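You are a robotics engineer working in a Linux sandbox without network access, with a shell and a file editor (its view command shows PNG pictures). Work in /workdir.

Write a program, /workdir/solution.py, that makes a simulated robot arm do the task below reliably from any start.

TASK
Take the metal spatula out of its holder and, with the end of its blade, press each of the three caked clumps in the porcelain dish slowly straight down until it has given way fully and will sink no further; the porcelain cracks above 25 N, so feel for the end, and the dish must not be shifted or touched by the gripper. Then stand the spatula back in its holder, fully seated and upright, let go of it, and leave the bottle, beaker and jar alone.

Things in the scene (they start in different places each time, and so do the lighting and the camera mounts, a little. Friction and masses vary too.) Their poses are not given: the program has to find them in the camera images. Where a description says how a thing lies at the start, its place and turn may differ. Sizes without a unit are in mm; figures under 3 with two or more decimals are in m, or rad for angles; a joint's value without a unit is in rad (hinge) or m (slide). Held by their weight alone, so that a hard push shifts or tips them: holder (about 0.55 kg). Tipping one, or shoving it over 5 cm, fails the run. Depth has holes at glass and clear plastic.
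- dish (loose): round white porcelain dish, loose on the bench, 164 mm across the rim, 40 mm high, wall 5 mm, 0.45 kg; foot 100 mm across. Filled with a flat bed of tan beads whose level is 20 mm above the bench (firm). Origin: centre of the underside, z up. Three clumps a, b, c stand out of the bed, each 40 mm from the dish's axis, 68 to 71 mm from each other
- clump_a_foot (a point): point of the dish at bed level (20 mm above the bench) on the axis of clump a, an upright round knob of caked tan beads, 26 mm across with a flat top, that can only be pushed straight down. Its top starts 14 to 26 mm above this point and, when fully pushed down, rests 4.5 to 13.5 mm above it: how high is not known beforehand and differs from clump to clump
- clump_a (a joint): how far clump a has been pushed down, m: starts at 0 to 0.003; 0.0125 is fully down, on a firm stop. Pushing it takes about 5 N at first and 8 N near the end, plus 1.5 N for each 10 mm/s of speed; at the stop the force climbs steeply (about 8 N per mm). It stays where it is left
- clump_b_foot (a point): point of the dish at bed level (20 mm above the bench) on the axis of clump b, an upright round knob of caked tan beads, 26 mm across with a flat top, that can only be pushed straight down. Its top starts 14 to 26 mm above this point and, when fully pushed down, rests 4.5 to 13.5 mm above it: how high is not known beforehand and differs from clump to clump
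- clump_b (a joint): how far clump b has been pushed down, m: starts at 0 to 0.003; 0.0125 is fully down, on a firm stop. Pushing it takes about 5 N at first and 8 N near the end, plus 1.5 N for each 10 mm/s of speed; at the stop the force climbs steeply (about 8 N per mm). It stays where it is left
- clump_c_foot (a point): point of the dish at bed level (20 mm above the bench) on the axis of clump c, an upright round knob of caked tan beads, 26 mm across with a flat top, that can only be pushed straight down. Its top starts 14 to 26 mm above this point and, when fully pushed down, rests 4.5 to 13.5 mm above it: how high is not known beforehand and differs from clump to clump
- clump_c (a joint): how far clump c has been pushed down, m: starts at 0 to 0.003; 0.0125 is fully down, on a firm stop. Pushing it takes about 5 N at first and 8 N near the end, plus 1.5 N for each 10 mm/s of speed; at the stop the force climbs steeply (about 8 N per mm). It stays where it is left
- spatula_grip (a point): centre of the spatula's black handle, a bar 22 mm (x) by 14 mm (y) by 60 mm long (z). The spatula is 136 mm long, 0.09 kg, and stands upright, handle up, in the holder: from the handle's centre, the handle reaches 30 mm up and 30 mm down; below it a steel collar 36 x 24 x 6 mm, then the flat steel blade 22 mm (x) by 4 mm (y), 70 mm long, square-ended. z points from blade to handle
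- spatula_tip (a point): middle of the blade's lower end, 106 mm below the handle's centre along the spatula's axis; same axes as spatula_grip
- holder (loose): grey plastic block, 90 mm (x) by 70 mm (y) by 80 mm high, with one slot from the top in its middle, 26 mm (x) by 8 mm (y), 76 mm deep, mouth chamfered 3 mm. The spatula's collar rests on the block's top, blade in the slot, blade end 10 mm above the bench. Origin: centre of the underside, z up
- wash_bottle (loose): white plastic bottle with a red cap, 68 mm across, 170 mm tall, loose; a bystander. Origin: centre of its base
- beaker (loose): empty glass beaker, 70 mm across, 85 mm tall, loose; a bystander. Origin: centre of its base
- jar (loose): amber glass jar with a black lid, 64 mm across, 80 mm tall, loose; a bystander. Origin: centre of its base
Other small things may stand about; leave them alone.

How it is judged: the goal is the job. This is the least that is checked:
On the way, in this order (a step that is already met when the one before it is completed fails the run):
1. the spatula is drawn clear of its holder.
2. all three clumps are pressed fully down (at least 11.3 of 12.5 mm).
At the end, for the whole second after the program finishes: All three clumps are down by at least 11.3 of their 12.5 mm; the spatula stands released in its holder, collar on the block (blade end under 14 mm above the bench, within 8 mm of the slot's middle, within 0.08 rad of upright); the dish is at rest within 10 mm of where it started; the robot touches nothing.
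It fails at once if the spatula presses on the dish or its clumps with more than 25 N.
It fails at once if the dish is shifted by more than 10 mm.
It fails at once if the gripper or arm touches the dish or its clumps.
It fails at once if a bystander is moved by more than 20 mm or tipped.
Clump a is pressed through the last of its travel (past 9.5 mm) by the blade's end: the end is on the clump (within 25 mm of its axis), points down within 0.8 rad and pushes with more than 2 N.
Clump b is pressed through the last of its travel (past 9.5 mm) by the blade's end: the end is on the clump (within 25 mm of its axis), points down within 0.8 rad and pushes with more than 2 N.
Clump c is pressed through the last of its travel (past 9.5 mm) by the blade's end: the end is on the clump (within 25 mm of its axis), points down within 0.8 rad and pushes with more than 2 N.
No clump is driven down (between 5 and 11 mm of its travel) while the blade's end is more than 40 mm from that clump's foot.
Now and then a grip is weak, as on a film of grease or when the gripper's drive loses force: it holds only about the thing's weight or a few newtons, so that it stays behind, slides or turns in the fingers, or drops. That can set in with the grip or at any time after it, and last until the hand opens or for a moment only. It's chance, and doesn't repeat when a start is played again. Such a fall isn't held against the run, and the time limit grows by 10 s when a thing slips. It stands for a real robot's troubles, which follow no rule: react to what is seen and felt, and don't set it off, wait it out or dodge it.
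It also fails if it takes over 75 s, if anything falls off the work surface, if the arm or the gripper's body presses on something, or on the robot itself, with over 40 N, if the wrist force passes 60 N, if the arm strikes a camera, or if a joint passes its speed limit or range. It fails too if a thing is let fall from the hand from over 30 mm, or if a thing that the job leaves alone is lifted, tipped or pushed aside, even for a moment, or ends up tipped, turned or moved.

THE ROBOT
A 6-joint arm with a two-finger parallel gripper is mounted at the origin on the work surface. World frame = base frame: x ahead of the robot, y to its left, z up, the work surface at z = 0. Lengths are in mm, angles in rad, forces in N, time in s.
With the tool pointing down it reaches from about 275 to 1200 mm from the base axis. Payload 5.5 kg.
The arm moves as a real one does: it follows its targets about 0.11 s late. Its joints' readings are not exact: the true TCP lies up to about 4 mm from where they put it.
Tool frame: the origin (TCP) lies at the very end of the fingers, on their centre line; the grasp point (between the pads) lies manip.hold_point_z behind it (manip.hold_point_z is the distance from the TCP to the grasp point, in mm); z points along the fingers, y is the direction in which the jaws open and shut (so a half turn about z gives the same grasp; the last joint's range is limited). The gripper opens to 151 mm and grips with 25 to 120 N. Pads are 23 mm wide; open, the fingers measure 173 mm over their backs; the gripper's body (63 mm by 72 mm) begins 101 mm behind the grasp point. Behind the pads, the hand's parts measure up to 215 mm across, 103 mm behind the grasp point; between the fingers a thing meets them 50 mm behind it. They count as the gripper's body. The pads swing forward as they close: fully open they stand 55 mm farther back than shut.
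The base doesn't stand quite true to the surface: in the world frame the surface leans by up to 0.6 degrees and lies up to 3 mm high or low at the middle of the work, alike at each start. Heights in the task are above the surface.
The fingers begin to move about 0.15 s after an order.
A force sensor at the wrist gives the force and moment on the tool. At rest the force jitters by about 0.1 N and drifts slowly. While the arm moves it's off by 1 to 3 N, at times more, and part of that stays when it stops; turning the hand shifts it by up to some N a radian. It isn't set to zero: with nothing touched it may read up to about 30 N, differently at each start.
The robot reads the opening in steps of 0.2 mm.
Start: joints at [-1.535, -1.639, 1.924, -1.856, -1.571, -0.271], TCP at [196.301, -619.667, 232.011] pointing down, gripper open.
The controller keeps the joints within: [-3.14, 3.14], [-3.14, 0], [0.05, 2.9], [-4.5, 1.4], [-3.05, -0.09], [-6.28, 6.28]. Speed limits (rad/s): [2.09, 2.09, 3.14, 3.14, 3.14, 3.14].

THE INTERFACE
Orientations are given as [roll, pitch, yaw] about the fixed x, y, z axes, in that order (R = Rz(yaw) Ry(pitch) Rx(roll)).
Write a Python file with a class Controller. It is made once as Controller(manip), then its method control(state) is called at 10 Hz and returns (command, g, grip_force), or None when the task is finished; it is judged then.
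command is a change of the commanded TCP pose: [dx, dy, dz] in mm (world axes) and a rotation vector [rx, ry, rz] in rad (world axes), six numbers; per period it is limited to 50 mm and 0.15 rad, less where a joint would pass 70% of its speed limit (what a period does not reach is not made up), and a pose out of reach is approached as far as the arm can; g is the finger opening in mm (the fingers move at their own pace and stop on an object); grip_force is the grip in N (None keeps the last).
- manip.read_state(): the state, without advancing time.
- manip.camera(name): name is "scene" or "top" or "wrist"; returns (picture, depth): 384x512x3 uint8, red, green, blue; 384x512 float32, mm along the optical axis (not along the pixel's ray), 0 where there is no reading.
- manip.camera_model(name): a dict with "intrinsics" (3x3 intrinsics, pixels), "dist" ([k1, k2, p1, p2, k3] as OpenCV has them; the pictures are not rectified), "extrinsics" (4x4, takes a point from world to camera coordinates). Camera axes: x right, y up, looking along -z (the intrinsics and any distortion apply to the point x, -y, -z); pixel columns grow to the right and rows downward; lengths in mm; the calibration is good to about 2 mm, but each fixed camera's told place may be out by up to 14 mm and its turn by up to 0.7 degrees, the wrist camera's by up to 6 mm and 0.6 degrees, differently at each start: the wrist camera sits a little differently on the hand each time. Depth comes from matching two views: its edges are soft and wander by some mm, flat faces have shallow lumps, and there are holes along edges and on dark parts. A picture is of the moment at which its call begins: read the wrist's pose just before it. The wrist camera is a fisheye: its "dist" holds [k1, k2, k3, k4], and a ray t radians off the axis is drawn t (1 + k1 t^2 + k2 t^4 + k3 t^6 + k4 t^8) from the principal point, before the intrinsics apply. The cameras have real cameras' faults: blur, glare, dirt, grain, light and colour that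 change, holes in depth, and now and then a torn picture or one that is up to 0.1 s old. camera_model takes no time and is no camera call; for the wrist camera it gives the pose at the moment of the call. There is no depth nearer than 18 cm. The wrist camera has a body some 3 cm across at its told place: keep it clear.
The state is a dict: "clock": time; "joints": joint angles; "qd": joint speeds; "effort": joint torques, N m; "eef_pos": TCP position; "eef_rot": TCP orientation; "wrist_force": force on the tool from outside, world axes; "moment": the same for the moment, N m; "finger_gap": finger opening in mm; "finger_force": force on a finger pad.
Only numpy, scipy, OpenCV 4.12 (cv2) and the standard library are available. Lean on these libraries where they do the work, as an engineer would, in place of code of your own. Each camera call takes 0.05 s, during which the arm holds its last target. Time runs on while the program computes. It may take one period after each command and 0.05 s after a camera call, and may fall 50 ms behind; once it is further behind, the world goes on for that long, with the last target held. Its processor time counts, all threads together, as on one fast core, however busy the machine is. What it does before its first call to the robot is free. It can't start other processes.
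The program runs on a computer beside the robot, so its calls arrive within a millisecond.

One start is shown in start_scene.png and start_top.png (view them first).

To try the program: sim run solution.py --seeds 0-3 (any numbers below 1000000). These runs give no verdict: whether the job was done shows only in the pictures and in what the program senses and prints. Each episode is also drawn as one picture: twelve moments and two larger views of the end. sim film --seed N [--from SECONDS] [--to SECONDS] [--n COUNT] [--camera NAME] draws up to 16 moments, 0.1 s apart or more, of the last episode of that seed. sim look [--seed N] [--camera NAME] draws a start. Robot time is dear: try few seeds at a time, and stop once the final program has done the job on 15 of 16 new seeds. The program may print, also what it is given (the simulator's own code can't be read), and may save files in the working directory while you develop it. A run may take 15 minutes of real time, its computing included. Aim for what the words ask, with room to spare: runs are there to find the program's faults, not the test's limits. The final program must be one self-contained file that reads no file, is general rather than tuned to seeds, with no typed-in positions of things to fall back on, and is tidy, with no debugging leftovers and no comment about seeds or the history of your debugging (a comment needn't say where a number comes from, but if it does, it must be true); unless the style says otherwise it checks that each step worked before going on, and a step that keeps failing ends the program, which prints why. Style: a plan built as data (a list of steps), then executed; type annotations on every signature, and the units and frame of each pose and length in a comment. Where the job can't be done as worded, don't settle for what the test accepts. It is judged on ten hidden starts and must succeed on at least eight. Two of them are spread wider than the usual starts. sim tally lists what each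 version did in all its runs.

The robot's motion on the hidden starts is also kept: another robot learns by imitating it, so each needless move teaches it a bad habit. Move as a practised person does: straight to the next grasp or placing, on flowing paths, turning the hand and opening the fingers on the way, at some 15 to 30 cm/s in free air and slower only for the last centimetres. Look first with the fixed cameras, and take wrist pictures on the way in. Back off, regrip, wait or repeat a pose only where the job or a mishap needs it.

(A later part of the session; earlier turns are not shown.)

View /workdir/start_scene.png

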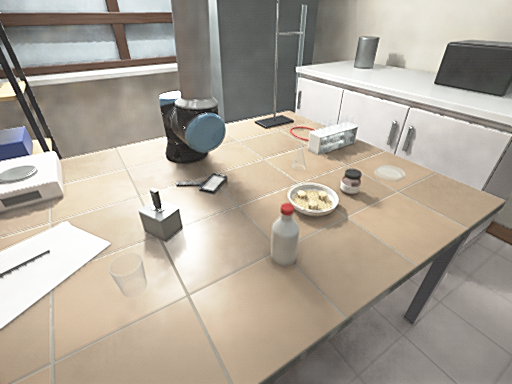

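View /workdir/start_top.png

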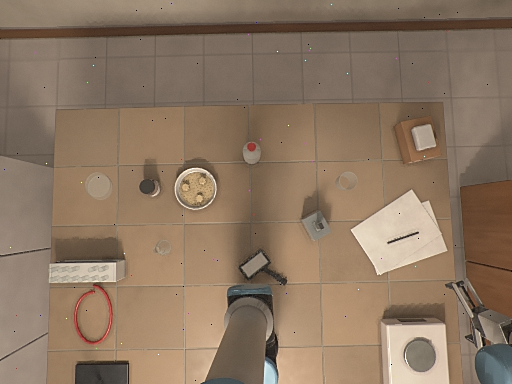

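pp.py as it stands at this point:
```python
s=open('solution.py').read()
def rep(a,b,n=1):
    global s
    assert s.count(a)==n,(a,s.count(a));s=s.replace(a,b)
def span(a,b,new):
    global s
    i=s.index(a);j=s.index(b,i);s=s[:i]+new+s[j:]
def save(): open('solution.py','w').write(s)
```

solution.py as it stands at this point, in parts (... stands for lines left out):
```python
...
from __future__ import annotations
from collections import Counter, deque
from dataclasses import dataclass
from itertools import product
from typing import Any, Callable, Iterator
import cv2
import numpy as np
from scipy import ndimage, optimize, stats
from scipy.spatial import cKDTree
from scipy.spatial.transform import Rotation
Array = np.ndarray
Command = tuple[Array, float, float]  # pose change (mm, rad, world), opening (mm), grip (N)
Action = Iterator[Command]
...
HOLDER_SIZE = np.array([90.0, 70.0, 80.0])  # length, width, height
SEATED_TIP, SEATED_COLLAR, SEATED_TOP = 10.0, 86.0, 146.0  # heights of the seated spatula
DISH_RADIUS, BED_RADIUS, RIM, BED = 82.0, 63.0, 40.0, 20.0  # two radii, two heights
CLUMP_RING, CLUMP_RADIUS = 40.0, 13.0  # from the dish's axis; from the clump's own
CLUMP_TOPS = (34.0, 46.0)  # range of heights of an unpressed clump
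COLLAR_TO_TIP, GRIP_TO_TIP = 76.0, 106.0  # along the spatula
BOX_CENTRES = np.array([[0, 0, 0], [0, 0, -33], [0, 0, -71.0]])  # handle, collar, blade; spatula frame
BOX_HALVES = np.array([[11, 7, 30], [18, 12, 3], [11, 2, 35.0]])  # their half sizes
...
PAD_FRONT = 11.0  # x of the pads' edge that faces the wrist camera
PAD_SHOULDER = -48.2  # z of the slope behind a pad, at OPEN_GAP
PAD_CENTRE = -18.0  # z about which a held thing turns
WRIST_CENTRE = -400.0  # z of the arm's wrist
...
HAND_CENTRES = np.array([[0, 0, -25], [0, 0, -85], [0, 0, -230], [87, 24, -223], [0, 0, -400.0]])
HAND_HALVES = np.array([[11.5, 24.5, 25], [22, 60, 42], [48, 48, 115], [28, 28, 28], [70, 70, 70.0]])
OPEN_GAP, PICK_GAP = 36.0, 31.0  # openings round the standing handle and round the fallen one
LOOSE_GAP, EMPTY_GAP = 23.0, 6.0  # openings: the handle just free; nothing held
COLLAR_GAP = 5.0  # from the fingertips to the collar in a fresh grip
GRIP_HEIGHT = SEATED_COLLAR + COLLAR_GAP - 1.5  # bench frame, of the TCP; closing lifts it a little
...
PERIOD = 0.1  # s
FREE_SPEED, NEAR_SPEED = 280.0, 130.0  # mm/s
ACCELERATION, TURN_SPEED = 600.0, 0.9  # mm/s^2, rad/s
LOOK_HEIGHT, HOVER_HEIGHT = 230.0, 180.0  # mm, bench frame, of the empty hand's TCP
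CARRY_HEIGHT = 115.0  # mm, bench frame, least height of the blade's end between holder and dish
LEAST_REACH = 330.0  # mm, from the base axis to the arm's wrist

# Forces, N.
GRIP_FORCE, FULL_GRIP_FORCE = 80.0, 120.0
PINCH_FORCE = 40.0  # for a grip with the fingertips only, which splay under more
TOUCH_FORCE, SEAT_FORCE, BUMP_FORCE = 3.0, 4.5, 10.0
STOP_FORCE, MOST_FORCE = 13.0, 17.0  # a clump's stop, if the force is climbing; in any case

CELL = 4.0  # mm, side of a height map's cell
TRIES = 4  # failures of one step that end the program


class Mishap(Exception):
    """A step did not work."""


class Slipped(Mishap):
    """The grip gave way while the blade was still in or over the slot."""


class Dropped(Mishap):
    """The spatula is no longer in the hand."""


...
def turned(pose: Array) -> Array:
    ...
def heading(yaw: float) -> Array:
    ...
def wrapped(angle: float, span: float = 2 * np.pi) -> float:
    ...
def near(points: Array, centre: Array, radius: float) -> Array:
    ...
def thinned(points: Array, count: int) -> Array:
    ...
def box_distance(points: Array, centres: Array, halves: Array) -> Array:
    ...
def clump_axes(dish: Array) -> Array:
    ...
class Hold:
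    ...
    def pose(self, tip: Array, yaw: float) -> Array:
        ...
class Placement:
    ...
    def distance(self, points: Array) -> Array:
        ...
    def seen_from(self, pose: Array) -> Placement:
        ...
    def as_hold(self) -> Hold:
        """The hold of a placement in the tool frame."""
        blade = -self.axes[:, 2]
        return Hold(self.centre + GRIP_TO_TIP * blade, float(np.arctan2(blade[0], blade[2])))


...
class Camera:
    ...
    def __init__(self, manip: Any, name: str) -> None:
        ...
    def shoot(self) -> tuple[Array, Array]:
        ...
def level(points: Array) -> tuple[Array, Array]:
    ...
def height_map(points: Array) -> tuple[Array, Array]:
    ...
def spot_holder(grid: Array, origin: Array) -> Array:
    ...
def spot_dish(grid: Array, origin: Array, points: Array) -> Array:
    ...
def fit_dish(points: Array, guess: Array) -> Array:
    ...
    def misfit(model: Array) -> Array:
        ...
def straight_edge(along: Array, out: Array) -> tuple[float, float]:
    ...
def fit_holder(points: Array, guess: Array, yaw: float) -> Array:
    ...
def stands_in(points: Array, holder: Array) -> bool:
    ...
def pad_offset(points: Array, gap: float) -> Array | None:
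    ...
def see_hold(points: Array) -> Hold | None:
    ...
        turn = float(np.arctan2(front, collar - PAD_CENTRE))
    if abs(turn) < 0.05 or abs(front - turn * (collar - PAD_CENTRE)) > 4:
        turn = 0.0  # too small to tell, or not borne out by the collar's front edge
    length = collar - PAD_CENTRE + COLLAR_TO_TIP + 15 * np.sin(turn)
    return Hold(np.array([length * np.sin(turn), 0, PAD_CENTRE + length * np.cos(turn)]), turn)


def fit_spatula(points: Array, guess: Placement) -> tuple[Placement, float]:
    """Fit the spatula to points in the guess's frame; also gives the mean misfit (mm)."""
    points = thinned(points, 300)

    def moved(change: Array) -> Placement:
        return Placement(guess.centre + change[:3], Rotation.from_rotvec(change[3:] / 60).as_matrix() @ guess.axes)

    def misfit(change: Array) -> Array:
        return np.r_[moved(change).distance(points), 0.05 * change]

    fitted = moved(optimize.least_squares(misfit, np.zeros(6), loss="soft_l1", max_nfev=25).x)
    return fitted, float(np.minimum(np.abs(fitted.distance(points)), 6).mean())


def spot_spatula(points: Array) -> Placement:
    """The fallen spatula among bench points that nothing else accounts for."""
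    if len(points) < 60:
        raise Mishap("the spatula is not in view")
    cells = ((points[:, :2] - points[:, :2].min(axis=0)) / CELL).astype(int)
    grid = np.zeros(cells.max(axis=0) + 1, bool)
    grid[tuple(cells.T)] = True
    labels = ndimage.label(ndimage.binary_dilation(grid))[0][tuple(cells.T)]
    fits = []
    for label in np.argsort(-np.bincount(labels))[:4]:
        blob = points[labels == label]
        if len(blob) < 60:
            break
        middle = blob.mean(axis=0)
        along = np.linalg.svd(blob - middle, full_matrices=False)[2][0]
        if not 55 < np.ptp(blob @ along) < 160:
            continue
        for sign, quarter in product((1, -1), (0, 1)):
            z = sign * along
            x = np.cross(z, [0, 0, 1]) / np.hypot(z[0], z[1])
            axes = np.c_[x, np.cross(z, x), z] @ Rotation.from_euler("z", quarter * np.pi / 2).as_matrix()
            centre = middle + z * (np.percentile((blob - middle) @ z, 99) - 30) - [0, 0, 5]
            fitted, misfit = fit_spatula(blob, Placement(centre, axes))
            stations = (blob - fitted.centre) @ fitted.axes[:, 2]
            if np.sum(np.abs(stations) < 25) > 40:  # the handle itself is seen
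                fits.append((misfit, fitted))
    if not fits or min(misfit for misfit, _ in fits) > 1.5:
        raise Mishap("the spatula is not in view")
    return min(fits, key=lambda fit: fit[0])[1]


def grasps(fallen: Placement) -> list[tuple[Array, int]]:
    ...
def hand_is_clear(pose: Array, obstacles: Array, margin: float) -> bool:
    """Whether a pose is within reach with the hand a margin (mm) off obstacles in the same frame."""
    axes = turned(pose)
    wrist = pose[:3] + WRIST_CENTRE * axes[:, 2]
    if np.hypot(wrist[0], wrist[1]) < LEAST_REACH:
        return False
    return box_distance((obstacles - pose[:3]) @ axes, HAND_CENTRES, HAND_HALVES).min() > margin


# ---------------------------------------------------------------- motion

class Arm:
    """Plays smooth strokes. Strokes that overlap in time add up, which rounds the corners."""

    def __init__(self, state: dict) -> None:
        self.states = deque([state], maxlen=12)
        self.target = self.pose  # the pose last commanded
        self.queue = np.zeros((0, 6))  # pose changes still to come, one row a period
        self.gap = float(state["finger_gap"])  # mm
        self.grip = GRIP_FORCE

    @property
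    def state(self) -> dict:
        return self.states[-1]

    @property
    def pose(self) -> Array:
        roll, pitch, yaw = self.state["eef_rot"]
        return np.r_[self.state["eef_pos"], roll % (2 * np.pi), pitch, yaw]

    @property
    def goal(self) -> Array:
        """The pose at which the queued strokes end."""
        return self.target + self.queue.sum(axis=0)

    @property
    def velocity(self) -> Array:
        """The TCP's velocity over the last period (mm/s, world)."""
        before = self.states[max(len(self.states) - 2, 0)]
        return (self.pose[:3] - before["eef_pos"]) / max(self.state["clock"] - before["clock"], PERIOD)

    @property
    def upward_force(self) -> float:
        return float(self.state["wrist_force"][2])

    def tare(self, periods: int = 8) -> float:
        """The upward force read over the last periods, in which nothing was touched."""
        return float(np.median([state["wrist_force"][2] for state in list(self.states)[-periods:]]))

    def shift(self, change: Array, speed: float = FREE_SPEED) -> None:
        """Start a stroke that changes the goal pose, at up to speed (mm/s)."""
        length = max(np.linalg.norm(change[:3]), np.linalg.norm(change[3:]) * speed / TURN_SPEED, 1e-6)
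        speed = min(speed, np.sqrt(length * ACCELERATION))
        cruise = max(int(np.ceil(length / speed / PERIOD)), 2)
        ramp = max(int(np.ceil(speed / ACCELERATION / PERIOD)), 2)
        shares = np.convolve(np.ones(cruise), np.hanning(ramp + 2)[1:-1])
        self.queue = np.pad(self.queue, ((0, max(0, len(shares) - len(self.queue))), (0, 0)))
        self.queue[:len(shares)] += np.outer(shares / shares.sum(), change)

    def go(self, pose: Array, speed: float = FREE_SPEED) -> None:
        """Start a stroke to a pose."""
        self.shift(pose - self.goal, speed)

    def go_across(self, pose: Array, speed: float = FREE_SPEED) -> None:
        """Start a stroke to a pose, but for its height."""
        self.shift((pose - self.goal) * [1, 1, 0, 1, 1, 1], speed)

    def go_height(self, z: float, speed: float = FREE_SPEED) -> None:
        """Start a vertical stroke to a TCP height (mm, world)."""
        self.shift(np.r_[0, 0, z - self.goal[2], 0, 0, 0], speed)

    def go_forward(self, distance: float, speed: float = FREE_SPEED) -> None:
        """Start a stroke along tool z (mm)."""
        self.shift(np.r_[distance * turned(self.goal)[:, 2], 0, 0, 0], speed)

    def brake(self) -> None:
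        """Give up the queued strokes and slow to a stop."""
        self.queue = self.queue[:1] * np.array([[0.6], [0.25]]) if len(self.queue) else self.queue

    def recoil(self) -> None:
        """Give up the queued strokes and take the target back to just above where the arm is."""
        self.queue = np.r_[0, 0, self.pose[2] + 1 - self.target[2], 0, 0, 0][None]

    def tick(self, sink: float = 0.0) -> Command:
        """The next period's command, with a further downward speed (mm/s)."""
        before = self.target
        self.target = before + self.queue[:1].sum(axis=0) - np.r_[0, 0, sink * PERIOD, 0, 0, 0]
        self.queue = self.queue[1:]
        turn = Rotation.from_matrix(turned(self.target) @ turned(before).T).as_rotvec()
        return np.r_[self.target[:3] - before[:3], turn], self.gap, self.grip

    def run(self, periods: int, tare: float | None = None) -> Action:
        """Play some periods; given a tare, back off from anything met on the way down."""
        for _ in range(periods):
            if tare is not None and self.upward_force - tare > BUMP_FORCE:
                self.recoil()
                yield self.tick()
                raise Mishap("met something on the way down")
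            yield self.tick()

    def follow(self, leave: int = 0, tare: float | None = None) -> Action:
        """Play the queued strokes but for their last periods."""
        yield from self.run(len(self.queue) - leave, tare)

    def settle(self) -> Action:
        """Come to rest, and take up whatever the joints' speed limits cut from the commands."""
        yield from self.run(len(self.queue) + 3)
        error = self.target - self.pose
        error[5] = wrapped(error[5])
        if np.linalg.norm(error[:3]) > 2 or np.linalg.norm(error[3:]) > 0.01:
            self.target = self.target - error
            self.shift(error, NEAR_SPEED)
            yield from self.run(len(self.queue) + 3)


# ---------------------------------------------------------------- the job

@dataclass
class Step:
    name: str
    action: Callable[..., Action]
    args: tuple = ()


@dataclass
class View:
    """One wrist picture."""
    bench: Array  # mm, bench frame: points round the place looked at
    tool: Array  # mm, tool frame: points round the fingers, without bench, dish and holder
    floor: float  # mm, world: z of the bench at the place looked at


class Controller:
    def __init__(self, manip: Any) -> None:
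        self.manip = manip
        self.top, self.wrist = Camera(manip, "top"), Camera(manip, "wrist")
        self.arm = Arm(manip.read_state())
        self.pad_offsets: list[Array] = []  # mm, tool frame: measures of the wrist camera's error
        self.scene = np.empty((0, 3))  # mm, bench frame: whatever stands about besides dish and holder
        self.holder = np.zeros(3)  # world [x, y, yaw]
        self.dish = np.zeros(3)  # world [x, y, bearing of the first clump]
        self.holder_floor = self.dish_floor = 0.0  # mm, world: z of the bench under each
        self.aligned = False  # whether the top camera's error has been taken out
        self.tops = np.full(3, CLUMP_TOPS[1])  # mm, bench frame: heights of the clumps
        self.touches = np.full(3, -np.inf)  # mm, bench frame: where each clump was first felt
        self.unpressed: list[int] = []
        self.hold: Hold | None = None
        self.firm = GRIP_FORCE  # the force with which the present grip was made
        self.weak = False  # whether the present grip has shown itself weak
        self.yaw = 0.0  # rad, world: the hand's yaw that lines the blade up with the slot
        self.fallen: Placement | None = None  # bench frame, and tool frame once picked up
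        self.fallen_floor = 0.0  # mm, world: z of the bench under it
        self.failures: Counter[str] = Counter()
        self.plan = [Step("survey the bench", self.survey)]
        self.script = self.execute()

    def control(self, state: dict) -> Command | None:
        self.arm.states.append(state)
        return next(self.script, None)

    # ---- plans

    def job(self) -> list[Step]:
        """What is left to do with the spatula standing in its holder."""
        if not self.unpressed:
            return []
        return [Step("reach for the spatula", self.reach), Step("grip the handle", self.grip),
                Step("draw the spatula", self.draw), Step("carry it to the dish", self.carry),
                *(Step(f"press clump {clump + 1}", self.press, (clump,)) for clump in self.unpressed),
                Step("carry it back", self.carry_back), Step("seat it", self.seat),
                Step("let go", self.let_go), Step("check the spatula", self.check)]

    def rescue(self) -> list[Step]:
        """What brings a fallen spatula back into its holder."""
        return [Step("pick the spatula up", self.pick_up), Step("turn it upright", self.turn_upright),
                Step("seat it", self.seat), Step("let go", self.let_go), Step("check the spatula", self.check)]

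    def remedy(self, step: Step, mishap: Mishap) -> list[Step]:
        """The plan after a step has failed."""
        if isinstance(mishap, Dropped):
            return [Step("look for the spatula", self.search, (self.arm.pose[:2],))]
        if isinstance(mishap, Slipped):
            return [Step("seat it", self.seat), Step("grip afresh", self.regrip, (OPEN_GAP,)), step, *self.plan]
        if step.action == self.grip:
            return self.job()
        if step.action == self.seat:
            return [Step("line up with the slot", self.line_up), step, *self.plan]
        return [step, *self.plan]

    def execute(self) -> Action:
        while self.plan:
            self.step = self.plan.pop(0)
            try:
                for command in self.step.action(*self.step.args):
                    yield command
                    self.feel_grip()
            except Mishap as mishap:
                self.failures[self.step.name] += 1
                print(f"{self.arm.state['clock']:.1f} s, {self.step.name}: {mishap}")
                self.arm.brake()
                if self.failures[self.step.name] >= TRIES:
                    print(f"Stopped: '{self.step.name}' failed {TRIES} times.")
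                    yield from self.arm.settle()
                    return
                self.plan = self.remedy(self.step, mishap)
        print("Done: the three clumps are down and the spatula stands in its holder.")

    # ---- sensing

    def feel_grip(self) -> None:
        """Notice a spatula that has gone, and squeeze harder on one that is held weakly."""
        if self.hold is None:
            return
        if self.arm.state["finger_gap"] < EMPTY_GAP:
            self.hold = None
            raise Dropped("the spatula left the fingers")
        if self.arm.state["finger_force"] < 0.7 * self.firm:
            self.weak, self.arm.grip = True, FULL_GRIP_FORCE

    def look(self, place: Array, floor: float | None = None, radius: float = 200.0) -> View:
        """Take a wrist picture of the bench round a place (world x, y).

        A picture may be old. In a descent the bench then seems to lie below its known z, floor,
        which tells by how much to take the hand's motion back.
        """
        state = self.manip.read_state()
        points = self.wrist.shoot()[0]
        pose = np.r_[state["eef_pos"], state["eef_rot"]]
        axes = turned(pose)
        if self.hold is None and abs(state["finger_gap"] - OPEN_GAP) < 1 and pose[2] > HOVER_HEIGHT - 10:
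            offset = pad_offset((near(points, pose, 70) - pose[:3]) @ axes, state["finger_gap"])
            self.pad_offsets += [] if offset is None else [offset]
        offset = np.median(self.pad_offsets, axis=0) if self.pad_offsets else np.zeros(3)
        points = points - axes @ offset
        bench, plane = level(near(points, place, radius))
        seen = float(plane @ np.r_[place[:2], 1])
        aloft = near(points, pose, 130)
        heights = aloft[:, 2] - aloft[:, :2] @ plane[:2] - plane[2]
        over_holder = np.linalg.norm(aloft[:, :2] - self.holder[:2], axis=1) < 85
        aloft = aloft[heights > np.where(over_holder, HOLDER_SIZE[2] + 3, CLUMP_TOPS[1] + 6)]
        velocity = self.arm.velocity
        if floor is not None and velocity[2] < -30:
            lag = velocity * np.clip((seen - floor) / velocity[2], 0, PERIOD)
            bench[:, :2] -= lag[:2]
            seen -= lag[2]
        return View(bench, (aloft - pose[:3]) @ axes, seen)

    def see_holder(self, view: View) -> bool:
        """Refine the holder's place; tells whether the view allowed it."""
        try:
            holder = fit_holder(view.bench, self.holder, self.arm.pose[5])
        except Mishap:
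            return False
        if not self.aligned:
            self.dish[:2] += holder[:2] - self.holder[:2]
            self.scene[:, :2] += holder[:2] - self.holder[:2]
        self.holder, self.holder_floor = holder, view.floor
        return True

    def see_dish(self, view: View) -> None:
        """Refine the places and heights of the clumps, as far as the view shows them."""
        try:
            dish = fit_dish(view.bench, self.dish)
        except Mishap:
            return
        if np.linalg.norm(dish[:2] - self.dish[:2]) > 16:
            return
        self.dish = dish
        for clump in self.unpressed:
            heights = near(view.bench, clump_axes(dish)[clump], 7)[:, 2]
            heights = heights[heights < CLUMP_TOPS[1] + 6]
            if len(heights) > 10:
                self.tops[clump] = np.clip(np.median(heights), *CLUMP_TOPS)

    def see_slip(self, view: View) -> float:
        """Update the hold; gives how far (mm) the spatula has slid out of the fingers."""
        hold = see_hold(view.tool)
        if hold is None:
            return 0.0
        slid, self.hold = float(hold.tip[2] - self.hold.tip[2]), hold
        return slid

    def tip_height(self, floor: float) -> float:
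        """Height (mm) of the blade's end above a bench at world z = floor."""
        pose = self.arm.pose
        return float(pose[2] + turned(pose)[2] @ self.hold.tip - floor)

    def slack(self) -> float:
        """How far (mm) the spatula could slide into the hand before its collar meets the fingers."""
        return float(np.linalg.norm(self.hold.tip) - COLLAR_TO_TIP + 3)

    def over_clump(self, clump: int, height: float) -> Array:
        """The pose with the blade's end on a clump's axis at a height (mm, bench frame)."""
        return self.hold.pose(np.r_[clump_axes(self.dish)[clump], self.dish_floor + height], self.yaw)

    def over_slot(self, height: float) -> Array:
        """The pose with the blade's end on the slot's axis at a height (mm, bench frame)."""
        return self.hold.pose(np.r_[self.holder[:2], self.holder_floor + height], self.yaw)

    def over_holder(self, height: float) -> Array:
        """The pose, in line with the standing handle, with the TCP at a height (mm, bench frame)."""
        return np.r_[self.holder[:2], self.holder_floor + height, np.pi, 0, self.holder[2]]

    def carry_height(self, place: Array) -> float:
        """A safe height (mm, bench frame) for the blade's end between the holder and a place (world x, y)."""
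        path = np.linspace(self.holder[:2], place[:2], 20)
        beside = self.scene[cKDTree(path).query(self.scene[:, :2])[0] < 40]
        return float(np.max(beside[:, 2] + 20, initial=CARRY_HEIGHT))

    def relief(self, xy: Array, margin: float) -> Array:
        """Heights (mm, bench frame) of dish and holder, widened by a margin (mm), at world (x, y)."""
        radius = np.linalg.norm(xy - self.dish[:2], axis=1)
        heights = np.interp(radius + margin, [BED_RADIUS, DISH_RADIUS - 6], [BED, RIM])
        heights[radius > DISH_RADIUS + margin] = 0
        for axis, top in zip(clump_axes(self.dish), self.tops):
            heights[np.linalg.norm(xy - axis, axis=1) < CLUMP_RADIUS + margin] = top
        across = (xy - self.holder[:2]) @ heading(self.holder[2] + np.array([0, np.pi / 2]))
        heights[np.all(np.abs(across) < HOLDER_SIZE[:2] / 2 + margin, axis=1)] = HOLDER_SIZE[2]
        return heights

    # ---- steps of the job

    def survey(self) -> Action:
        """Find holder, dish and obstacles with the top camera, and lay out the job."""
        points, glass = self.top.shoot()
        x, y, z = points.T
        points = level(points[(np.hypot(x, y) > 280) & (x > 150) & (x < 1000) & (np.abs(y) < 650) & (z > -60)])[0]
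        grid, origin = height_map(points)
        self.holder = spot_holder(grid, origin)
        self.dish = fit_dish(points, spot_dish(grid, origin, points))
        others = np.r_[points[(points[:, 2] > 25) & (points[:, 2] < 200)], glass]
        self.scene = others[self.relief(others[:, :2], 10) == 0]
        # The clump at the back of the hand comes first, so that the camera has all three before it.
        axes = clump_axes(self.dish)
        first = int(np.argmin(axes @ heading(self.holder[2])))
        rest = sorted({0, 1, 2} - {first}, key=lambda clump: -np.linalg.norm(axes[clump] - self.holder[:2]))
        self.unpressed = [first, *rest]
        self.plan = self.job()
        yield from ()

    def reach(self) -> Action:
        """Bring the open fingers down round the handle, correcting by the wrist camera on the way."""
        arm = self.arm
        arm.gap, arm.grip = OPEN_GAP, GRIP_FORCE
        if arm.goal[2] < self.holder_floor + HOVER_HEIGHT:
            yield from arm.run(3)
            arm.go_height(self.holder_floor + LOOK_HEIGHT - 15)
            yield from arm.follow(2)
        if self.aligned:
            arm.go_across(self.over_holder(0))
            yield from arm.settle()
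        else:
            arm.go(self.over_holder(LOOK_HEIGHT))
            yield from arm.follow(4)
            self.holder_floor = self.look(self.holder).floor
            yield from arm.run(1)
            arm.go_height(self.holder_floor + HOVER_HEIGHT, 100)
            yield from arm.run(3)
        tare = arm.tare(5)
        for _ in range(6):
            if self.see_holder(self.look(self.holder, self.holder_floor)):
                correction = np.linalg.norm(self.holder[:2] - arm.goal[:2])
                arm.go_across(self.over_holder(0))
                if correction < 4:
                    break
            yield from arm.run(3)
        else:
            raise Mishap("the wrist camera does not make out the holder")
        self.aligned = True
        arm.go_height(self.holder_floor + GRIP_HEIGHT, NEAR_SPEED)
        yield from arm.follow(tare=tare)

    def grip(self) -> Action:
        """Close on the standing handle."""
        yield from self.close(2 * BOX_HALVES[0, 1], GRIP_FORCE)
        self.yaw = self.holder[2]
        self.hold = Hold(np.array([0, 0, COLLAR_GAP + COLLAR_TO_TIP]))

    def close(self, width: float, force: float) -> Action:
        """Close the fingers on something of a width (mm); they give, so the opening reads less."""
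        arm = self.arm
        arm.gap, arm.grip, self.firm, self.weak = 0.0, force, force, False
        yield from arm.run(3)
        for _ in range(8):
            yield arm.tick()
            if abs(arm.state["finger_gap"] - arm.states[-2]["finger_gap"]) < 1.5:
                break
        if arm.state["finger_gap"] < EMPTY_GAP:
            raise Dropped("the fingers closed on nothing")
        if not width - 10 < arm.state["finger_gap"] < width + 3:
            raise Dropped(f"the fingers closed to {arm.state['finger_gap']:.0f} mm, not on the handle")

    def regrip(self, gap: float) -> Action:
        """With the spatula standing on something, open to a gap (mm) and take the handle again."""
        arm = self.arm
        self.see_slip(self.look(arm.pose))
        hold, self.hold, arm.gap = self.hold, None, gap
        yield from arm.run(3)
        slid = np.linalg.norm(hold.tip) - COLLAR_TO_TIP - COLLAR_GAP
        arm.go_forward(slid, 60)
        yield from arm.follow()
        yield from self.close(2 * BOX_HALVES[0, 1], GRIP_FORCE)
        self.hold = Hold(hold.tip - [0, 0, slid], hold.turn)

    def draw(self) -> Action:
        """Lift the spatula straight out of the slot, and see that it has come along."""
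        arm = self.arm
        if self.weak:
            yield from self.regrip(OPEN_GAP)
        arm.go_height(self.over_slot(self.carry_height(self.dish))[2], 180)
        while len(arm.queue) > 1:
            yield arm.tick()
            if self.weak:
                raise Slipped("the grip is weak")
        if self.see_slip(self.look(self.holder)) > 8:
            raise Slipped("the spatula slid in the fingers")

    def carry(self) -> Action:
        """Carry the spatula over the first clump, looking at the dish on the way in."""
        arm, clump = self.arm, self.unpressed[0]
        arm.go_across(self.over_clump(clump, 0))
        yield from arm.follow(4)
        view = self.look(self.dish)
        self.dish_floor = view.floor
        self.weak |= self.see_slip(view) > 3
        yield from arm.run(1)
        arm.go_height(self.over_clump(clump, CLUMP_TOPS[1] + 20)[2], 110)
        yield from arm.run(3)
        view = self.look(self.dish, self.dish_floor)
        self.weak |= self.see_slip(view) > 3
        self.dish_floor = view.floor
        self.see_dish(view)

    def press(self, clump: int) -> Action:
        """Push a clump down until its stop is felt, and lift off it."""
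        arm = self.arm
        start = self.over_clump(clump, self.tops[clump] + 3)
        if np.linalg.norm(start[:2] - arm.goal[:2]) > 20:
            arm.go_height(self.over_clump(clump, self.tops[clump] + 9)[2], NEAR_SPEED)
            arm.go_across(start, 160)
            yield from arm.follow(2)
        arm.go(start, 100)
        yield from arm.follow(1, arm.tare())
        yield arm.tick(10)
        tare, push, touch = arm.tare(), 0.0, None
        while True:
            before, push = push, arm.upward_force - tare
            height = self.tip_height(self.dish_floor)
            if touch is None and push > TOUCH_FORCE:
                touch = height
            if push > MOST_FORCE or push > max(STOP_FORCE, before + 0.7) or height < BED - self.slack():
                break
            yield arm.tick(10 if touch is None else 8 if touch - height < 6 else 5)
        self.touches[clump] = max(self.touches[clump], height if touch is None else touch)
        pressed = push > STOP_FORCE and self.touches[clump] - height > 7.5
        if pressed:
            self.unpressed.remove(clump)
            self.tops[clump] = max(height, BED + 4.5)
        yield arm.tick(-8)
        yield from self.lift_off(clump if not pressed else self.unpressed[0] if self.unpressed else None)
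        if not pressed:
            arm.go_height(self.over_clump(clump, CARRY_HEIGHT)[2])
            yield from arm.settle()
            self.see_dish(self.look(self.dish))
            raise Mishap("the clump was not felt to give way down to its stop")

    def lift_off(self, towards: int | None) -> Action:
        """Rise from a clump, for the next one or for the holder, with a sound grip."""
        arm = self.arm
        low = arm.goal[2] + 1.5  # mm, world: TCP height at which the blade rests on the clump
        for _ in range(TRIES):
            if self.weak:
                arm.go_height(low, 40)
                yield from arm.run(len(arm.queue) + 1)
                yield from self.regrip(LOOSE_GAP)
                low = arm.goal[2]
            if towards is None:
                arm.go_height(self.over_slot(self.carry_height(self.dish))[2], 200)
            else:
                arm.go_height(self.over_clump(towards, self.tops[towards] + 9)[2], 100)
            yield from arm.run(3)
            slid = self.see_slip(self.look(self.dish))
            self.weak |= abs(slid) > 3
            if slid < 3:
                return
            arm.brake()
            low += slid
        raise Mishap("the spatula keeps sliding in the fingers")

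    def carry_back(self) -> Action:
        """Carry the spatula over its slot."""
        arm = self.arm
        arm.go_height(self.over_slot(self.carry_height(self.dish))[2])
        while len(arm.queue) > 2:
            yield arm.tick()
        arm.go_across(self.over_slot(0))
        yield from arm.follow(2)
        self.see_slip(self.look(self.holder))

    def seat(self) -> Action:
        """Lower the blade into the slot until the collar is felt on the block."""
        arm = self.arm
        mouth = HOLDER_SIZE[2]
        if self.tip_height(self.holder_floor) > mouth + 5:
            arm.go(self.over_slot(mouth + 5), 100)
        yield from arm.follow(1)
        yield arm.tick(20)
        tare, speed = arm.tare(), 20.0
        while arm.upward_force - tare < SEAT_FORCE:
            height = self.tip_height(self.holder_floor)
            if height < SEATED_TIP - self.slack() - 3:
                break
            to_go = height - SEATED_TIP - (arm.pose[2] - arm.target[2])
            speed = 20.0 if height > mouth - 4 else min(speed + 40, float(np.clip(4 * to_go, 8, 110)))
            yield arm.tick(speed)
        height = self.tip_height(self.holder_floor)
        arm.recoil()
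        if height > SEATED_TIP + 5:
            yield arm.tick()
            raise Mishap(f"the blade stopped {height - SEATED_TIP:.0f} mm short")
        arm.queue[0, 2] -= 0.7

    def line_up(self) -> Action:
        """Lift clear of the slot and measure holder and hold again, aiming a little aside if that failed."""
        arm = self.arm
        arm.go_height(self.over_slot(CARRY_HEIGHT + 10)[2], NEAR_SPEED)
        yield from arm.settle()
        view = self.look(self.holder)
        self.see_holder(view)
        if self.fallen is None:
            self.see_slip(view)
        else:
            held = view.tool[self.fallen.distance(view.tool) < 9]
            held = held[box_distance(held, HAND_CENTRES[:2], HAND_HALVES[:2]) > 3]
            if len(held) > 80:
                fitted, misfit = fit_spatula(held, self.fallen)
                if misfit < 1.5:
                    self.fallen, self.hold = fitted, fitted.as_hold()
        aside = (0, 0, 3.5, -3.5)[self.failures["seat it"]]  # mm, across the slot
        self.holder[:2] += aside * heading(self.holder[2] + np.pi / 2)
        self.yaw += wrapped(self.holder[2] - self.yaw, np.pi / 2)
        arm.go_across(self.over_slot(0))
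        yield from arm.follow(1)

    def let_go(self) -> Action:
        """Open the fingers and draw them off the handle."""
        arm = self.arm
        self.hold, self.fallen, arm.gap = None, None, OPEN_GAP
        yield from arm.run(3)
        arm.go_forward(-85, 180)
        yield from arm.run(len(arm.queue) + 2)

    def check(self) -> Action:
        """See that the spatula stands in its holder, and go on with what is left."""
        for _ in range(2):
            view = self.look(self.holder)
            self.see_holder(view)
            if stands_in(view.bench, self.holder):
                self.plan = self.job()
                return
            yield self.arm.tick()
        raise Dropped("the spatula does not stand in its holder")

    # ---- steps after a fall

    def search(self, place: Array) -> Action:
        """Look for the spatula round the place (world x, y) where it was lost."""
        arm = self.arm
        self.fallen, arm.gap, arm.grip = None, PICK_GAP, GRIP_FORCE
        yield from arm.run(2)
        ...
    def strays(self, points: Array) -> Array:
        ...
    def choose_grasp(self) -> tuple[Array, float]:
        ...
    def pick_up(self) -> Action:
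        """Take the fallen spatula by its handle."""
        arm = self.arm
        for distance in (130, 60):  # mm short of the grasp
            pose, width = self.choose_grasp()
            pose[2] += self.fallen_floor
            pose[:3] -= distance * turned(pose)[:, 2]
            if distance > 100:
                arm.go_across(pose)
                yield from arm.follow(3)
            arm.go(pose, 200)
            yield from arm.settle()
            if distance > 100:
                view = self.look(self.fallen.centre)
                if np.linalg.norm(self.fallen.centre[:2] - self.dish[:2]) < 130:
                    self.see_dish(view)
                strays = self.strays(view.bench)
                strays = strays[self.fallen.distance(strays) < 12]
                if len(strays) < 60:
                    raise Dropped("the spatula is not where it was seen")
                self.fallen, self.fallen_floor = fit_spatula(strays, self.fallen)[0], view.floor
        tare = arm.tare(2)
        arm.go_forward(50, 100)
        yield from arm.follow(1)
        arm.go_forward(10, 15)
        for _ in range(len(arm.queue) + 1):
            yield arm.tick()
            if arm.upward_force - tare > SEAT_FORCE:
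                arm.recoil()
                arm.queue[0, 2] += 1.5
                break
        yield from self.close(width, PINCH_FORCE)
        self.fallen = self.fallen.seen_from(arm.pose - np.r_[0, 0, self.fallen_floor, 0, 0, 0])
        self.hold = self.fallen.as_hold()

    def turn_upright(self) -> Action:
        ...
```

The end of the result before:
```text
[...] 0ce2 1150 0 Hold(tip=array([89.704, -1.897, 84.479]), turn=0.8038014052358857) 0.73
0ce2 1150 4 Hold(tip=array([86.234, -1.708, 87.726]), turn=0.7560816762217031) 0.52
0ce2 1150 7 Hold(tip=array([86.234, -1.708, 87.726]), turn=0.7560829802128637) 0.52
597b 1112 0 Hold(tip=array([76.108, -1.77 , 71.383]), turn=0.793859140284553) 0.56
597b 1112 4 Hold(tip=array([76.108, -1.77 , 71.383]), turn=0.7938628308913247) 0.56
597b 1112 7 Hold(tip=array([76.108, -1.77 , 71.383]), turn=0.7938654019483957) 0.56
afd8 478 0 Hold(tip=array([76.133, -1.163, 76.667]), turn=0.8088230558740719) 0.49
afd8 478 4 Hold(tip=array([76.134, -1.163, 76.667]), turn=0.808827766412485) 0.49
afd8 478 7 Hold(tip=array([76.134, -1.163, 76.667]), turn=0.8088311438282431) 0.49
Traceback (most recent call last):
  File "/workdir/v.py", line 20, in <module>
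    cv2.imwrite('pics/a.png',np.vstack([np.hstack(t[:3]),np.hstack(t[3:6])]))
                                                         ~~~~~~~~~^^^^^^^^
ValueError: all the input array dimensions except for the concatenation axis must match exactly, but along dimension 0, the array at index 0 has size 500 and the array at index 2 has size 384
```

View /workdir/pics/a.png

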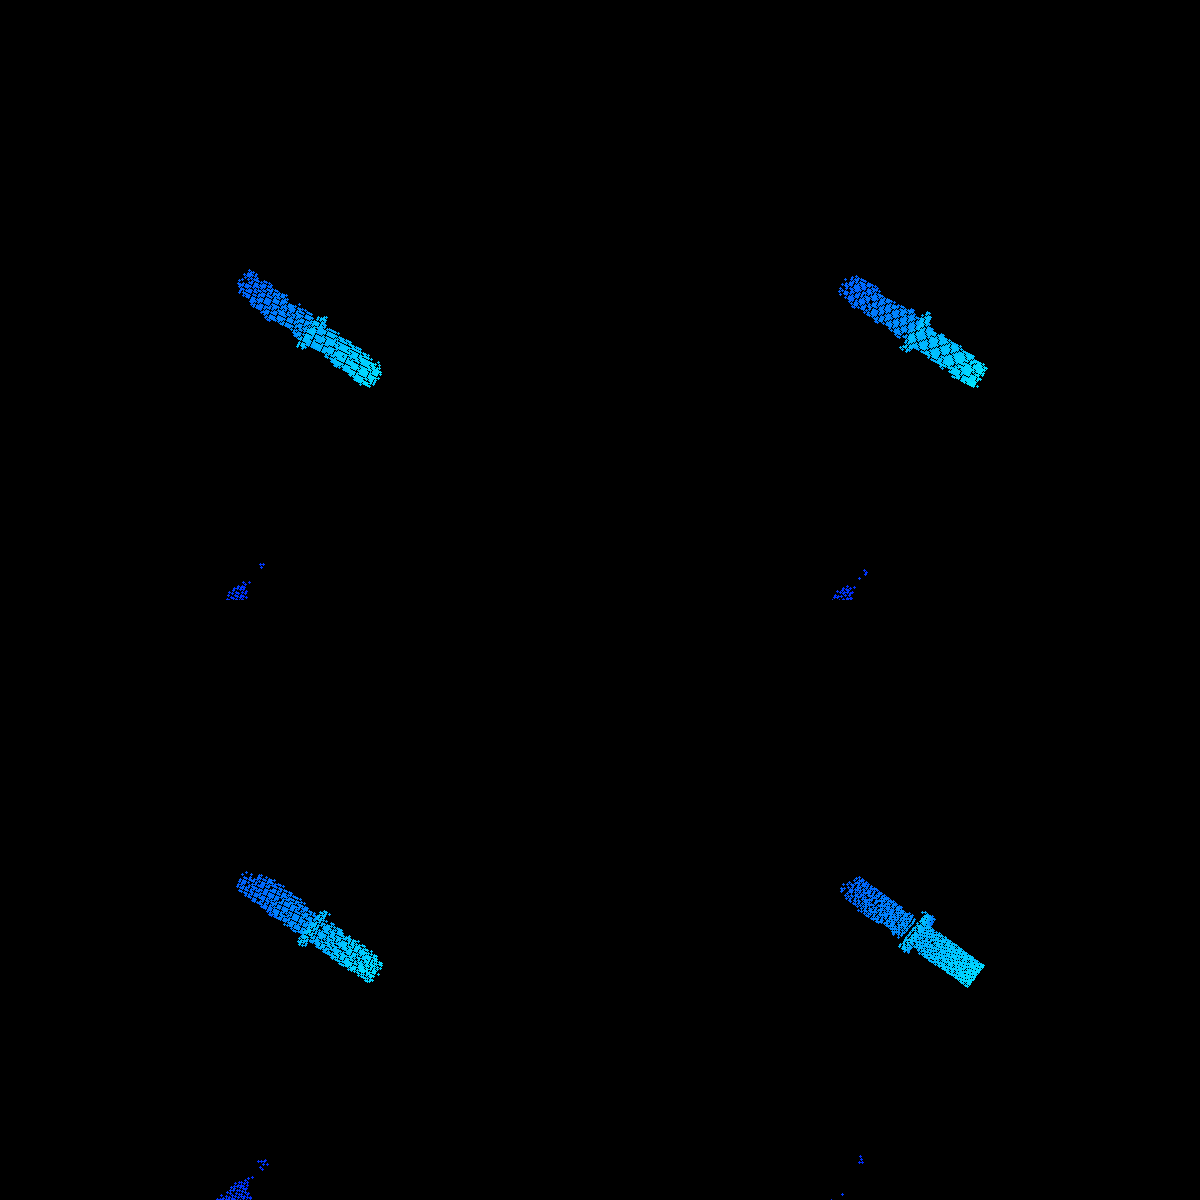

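```bash
cd /workdir; cat > p3.py <<'E'
from pp import *
rep('''def fit_spatula(points: Array, guess: Placement) -> tuple[Placement, float]:
    """Fit the spatula to points in the guess's frame; also gives the mean misfit (mm)."""
''','''def fit_spatula(points: Array, guess: Placement, away: Array) -> tuple[Placement, float]:
    """Fit the spatula to points in the guess's frame; also gives the mean misfit (mm).

    The fit starts some way off in the direction away from the camera, so that the points
    settle on the thin blade's near face and not on its far one.
    """
''')
rep('''optimize.least_squares(misfit, np.zeros(6), loss="soft_l1", max_nfev=25).x''','''optimize.least_squares(misfit, np.r_[6 * away, 0, 0, 0], loss="soft_l1", max_nfev=25).x''')
rep(" - 30) - [0, 0, 5]"," - 30)")
rep("fit_spatula(blob, Placement(centre, axes))","fit_spatula(blob, Placement(centre, axes), DOWN)")
rep("fit_spatula(held, self.fallen)","fit_spatula(held, self.fallen, -DOWN)")
rep("fit_spatula(strays, self.fallen)","fit_spatula(strays, self.fallen, DOWN)")
rep("fit_spatula(held, self.fallen, -DOWN)","fit_spatula(held, self.fallen, FORWARD)")
rep("CELL = 4.0 ","DOWN, FORWARD = np.array([0, 0, -1.0]), np.array([0, 0, 1.0])  # bench frame; tool frame\nCELL = 4.0 ")
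rep('''        """The hold of a placement in the tool frame."""
        blade = -self.axes[:, 2]
        return Hold(self.centre + GRIP_TO_TIP * blade,''','''        """The hold of a placement in the tool frame; the jaws keep it in their middle plane."""
        blade = -self.axes[:, 2]
        return Hold((self.centre + GRIP_TO_TIP * blade) * [1, 0, 1],''')
rep("GRIP_FORCE, FULL_GRIP_FORCE = 80.0, 120.0","GRIP_FORCE = 80.0\nSLACK_FORCE = 12.0  # a grip that has fallen below this may not bear the spatula's weight")
rep('''"""The grip gave way while the blade was still in or over the slot."""''','''"""The grip is giving way, with the handle still between the fingers."""''')
span("    def job(self)","    def rescue(self)",'''    def job(self) -> list[Step]:
        """What is left to do with the spatula standing in its holder."""
        if not self.unpressed:
            return []
        return [Step("reach for the spatula", self.reach), Step("grip the handle", self.grip), *self.work()]

    def work(self) -> list[Step]:
        """What is left to do with the spatula in the hand."""
        steps = [Step("lift the spatula", self.lift)]
        if self.unpressed:
            steps.append(Step("carry it to the dish", self.carry))
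        for clump in self.unpressed:
            steps += [Step(f"press clump {clump + 1}", self.press, (clump,)), Step("lift off the clump", self.lift_off)]
        return [*steps, Step("carry it back", self.carry_back), *self.put_away()]

    def put_away(self) -> list[Step]:
        """What is left to do with the blade over the slot."""
        return [Step("seat it", self.seat), Step("let go", self.let_go), Step("check the spatula", self.check)]

''')
rep('''self.turn_upright),
                Step("seat it", self.seat), Step("let go", self.let_go), Step("check the spatula", self.check)]''','''self.turn_upright),
                *self.put_away()]''')
rep('''            return [Step("seat it", self.seat), Step("grip afresh", self.regrip, (OPEN_GAP,)), step, *self.plan]
        if step.action == self.grip:
            return self.job()
''','''            return [Step("steady the spatula", self.steady, (np.array(self.arm.states[-2]["eef_pos"][:2]),))]
        if step.action == self.press:
            return [Step("lift off the clump", self.lift_off), *self.work()]
''')
span("    def feel_grip(self)","    def look(self",'''    def feel_grip(self) -> None:
        """Notice a spatula that has gone, and a grip that has lost force."""
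        if self.hold is None:
            return
        now, before = self.arm.states[-1], self.arm.states[-2]
        if now["finger_gap"] < EMPTY_GAP:
            self.hold = None
            raise Dropped("the spatula left the fingers")
        self.weak |= now["finger_force"] < 0.7 * self.firm
        if now["finger_force"] < SLACK_FORCE <= before["finger_force"] and self.fallen is None:
            raise Slipped("the grip has gone slack")

''')
span("    def draw(self)","    def carry(self)",'''    def lift(self) -> Action:
        """Lift the spatula straight up, out of the slot if it is in it, and see that it has come along."""
        arm = self.arm
        arm.go_height(self.over_slot(self.carry_height(self.dish))[2], 180)
        while len(arm.queue) > 1:
            if self.weak and self.in_slot():
                raise Slipped("the grip is weak")
            yield arm.tick()
        if self.see_slip(self.look(arm.pose)) > 8:
            raise Slipped("the spatula slid in the fingers")

''')
rep('''"""Push a clump down until its stop is felt, and lift off it."""''','''"""Push a clump straight down until its stop is felt."""''')
span("        pressed = push > STOP_FORCE","    def carry_back(self)",'''        pressed = push > STOP_FORCE and self.touches[clump] - height > 7.5
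        if pressed:
            self.unpressed.remove(clump)
            self.tops[clump] = max(height, BED + 4.5)
        yield arm.tick(-8)
        if not pressed:
            raise Mishap("the clump was not felt to give way down to its stop")

    def lift_off(self) -> Action:
        """Rise from a clump with a sound grip, for the next clump or for the holder."""
        arm = self.arm
        if self.weak:
            arm.go_height(arm.goal[2] + 1.5, 40)  # takes the load off the blade
            yield from arm.run(len(arm.queue) + 1)
            yield from self.regrip(LOOSE_GAP)
        if self.unpressed:
            arm.go_height(self.over_clump(self.unpressed[0], self.tops[self.unpressed[0]] + 9)[2], 100)
        else:
            arm.go_height(self.over_slot(self.carry_height(self.dish))[2], 200)
        yield from arm.run(3)
        slid = self.see_slip(self.look(self.dish))
        self.weak |= abs(slid) > 3
        if slid > 3:
            raise Slipped("the spatula stayed behind")

''')
rep('''        while len(arm.queue) > 2:
            yield arm.tick()
        arm.go_across(self.over_slot(0))''','''        yield from arm.follow(2)
        arm.go_across(self.over_slot(0))''')
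rep('''            if height < SEATED_TIP - self.slack() - 3:
                break
''','''            if height < SEATED_TIP - self.slack() - 3:
                raise Mishap("the collar was not felt on the block")
''')
rep('''        arm.recoil()
        if height > SEATED_TIP + 5:
            yield arm.tick()
            raise Mishap(f"the blade stopped {height - SEATED_TIP:.0f} mm short")
        arm.queue[0, 2] -= 0.7
''','''        arm.recoil(0.3)
        if height > SEATED_TIP + 5:
            yield arm.tick()
            raise Mishap(f"the blade stopped {height - SEATED_TIP:.0f} mm short")
''')
rep('''    def recoil(self) -> None:
        """Give up the queued strokes and take the target back to just above where the arm is."""
        self.queue = np.r_[0, 0, self.pose[2] + 1 -''','''    def recoil(self, rise: float) -> None:
        """Give up the queued strokes and take the target back to a rise (mm) above where the arm is."""
        self.queue = np.r_[0, 0, self.pose[2] + rise -''')
rep("                self.recoil()\n","                self.recoil(8)\n")
rep('''                arm.recoil()
                arm.queue[0, 2] += 1.5
''','''                arm.recoil(2.5)
''')
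rep('''    # ---- steps after a fall
''','''    # ---- steps after a slip or a fall

    def steady(self, place: Array) -> Action:
        """Go back over the place (world x, y) of a slip, and grip afresh if the spatula can stand there."""
        arm = self.arm
        arm.go_across(np.r_[place, arm.goal[2:]], NEAR_SPEED)
        yield from arm.run(len(arm.queue) + 1)
        self.see_slip(self.look(arm.pose))
        self.weak = True
        height = self.tip_height(self.holder_floor)
        if self.in_slot():
            if not self.unpressed:
                self.plan = self.put_away() if height > SEATED_TIP + 4 else self.put_away()[1:]
                return
            if height > SEATED_TIP + 4:
                yield from self.seat()
            yield from self.regrip(OPEN_GAP)
        elif 0 < self.relief(self.tip()[None, :2], 3)[0] > height - 6:
            yield from self.regrip(LOOSE_GAP)
        self.plan = self.work()
''')
span("    def tip_height(self","    def slack(self",'''    def tip(self) -> Array:
        """The blade's end (mm, world)."""
        pose = self.arm.pose
        return pose[:3] + turned(pose) @ self.hold.tip

    def tip_height(self, floor: float) -> float:
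        """Height (mm) of the blade's end above a bench at world z = floor."""
        return float(self.tip()[2] - floor)

    def in_slot(self) -> bool:
        """Whether the blade's end is inside the holder."""
        beside = np.linalg.norm(self.tip()[:2] - self.holder[:2])
        return bool(beside < 10 and self.tip_height(self.holder_floor) < HOLDER_SIZE[2] - 4)

''')
rep('''        elif 0 < self.relief(self.tip()[None, :2], 3)[0] > height - 6:''','''        elif height < self.relief(self.tip()[None, :2], 3)[0] + 6:''')
save()
E
python3 p3.py; sed -i 's/draw the/lift the/' tail.py; cat solution.py tail.py > dev.py; sim run dev.py --seeds 10-21 | grep -v -e drawn -e 'holder True' -e 'printed:'
```

```text
seed 10: ran (24.3 s, 0.05 s of it while the program computed)
  peaks (forces smoothed over 0.04 s; joint_speed as a share of its limit): {'wrist_N': 14.57, 'joint_speed': 0.28}
    /workdir/data/rae76.pkl
      dish [521.2  112.09  -1.03] [522.31 109.6   -0.97] [38.76 35.55 40.35] -0.9
    Done: the three clumps are down and the spatula stands in its holder.
    maxcpu 0.058 touch [37.03 34.7  38.71] end [24.5 24.5 26.8]
seed 11: ran (23.85 s, 0.05 s of it while the program computed)
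  peaks (forces smoothed over 0.04 s; joint_speed as a share of its limit): {'wrist_N': 15.26, 'joint_speed': 0.25}
    /workdir/data/r71e6.pkl
      slip lift the spatula -1.1 Hold(tip=array([ 0. ,  0. , 79.9]), turn=0.0)
      dish [522.49  96.7   -0.31] [524.4   94.59  -0.28] [40.63 37.24 42.7 ] -0.5
    Done: the three clumps are down and the spatula stands in its holder.
    maxcpu 0.101 touch [38.94 35.55 41.78] end [27.1  24.5  28.63]
seed 12: ran (24.6 s)
  peaks (forces smoothed over 0.04 s; joint_speed as a share of its limit): {'wrist_N': 15.27, 'joint_speed': 0.38}
    /workdir/data/r5982.pkl
      dish [ 536.92 -220.14   -0.74] [ 533.1  -217.28   -0.75] [40.33 44.59 41.81] -0.7
    Done: the three clumps are down and the spatula stands in its holder.
    maxcpu 0.038 touch [39.62 43.76 41.97] end [28.76 30.05 30.78]
seed 13: ran (25.05 s, 0.05 s of it while the program computed)
  peaks (forces smoothed over 0.04 s; joint_speed as a share of its limit): {'wrist_N': 15.54, 'joint_speed': 0.3}
    /workdir/data/r2ffe.pkl
      dish [ 434.59 -232.26   -0.65] [ 433.61 -228.88   -0.63] [39.83 42.35 35.5 ] 2.3
    Done: the three clumps are down and the spatula stands in its holder.
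    maxcpu 0.05 touch [38.14 40.57 33.71] end [26.8  29.74 24.5 ]
seed 14: ran (25.1 s)
  peaks (forces smoothed over 0.04 s; joint_speed as a share of its limit): {'wrist_N': 15.62, 'joint_speed': 0.28}
    /workdir/data/r1341.pkl
      dish [466.27 -96.93  -0.07] [463.93 -89.53  -0.06] [36.57 42.02 35.12] 0.4
    Done: the three clumps are down and the spatula stands in its holder.
    maxcpu 0.048 touch [35.68 41.09 34.24] end [24.5  28.94 24.5 ]
seed 15: ran (24.65 s)
  peaks (forces smoothed over 0.04 s; joint_speed as a share of its limit): {'wrist_N': 14.62, 'joint_speed': 0.29}
    /workdir/data/r8b63.pkl
      slip lift the spatula 1.0 Hold(tip=array([ 0.  ,  0.  , 82.05]), turn=0.0)
      dish [491.15 133.18   0.76] [493.14 127.52   0.75] [41.83 36.62 39.5 ] -0.9
    Done: the three clumps are down and the spatula stands in its holder.
    maxcpu 0.055 touch [39.89 34.68 37.54] end [27.22 24.5  25.82]
seed 16: ran (26.5 s)
  peaks (forces smoothed over 0.04 s; joint_speed as a share of its limit): {'wrist_N': 14.78, 'joint_speed': 0.39}
    /workdir/data/r0ec0.pkl
      dish [ 641.74 -115.84    0.33] [ 638.44 -110.71    0.33] [38.34 41.8  40.  ] -0.1
    Done: the three clumps are down and the spatula stands in its holder.
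    maxcpu 0.045 touch [37.45 41.   39.15] end [25.   28.36 25.57]
seed 17: ran (27.07 s, 0.07 s of it while the program computed)
  peaks (forces smoothed over 0.04 s; joint_speed as a share of its limit): {'wrist_N': 19.46, 'joint_speed': 0.28}
    /workdir/data/r5f9c.pkl
    4.5 s, lift the spatula: the grip is weak
      WEAK 4.5 steady the spatula 25
      slip steady the spatula -7.1 Hold(tip=array([ 0.  ,  0.  , 73.23]), turn=0.0)
      dish [570.7   81.77   0.2 ] [573.06  78.24   0.19] [41.85 38.66 35.56] 0.4
    Done: the three clumps are down and the spatula stands in its holder.
    maxcpu 0.053 touch [41.03 36.94 34.64] end [28.86 24.62 24.5 ]
seed 18: ran (28.15 s)
  peaks (forces smoothed over 0.04 s; joint_speed as a share of its limit): {'wrist_N': 15.28, 'joint_speed': 0.29}
    /workdir/data/r50cc.pkl
    6.5 s, carry it to the dish: the grip has gone slack
      WEAK 6.5 steady the spatula 9
      slip steady the spatula 7.0 Hold(tip=array([ 0. ,  0. , 87.2]), turn=0.0)
      dish [ 637.3  -261.12    0.81] [ 637.62 -255.27    0.83] [35.22 39.55 38.61] 0.3
    Done: the three clumps are down and the spatula stands in its holder.
    maxcpu 0.066 touch [34.41 39.6  38.68] end [24.5  25.58 27.55]
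seed 19: ran (25.38 s, 0.08 s of it while the program computed)
  peaks (forces smoothed over 0.04 s; joint_speed as a share of its limit): {'wrist_N': 15.76, 'joint_speed': 0.31}
    /workdir/data/r3ea0.pkl
      slip lift the spatula 1.3 Hold(tip=array([ 0.  ,  0.  , 82.31]), turn=0.0)
      dish [499.16 -70.57  -0.11] [495.58 -66.82  -0.1 ] [39.01 39.1  42.31] 0.3
    Done: the three clumps are down and the spatula stands in its holder.
    maxcpu 0.053 touch [38.07 37.32 41.49] end [26.35 24.95 29.85]
seed 20: ran (27.0 s)
  peaks (forces smoothed over 0.04 s; joint_speed as a share of its limit): {'wrist_N': 14.89, 'joint_speed': 0.34}
    /workdir/data/r0827.pkl
      slip lift the spatula 1.0 Hold(tip=array([ 0.  ,  0.  , 82.01]), turn=0.0)
      dish [ 584.44 -294.23   -0.18] [ 579.7  -292.59   -0.17] [36.57 40.03 40.58] 1.8
    Done: the three clumps are down and the spatula stands in its holder.
    maxcpu 0.046 touch [34.96 38.24 38.74] end [24.5  26.07 25.12]
seed 21: ran (23.95 s, 0.05 s of it while the program computed)
  peaks (forces smoothed over 0.04 s; joint_speed as a share of its limit): {'wrist_N': 15.87, 'joint_speed': 0.26}
    /workdir/data/r6207.pkl
      dish [489.92  99.86   0.61] [491.35  97.57   0.61] [43.65 41.23 39.62] -1.3
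    Done: the three clumps are down and the spatula stands in its holder.
    maxcpu 0.058 touch [42.72 40.42 38.89] end [28.58 27.2  26.53]
12 run
```

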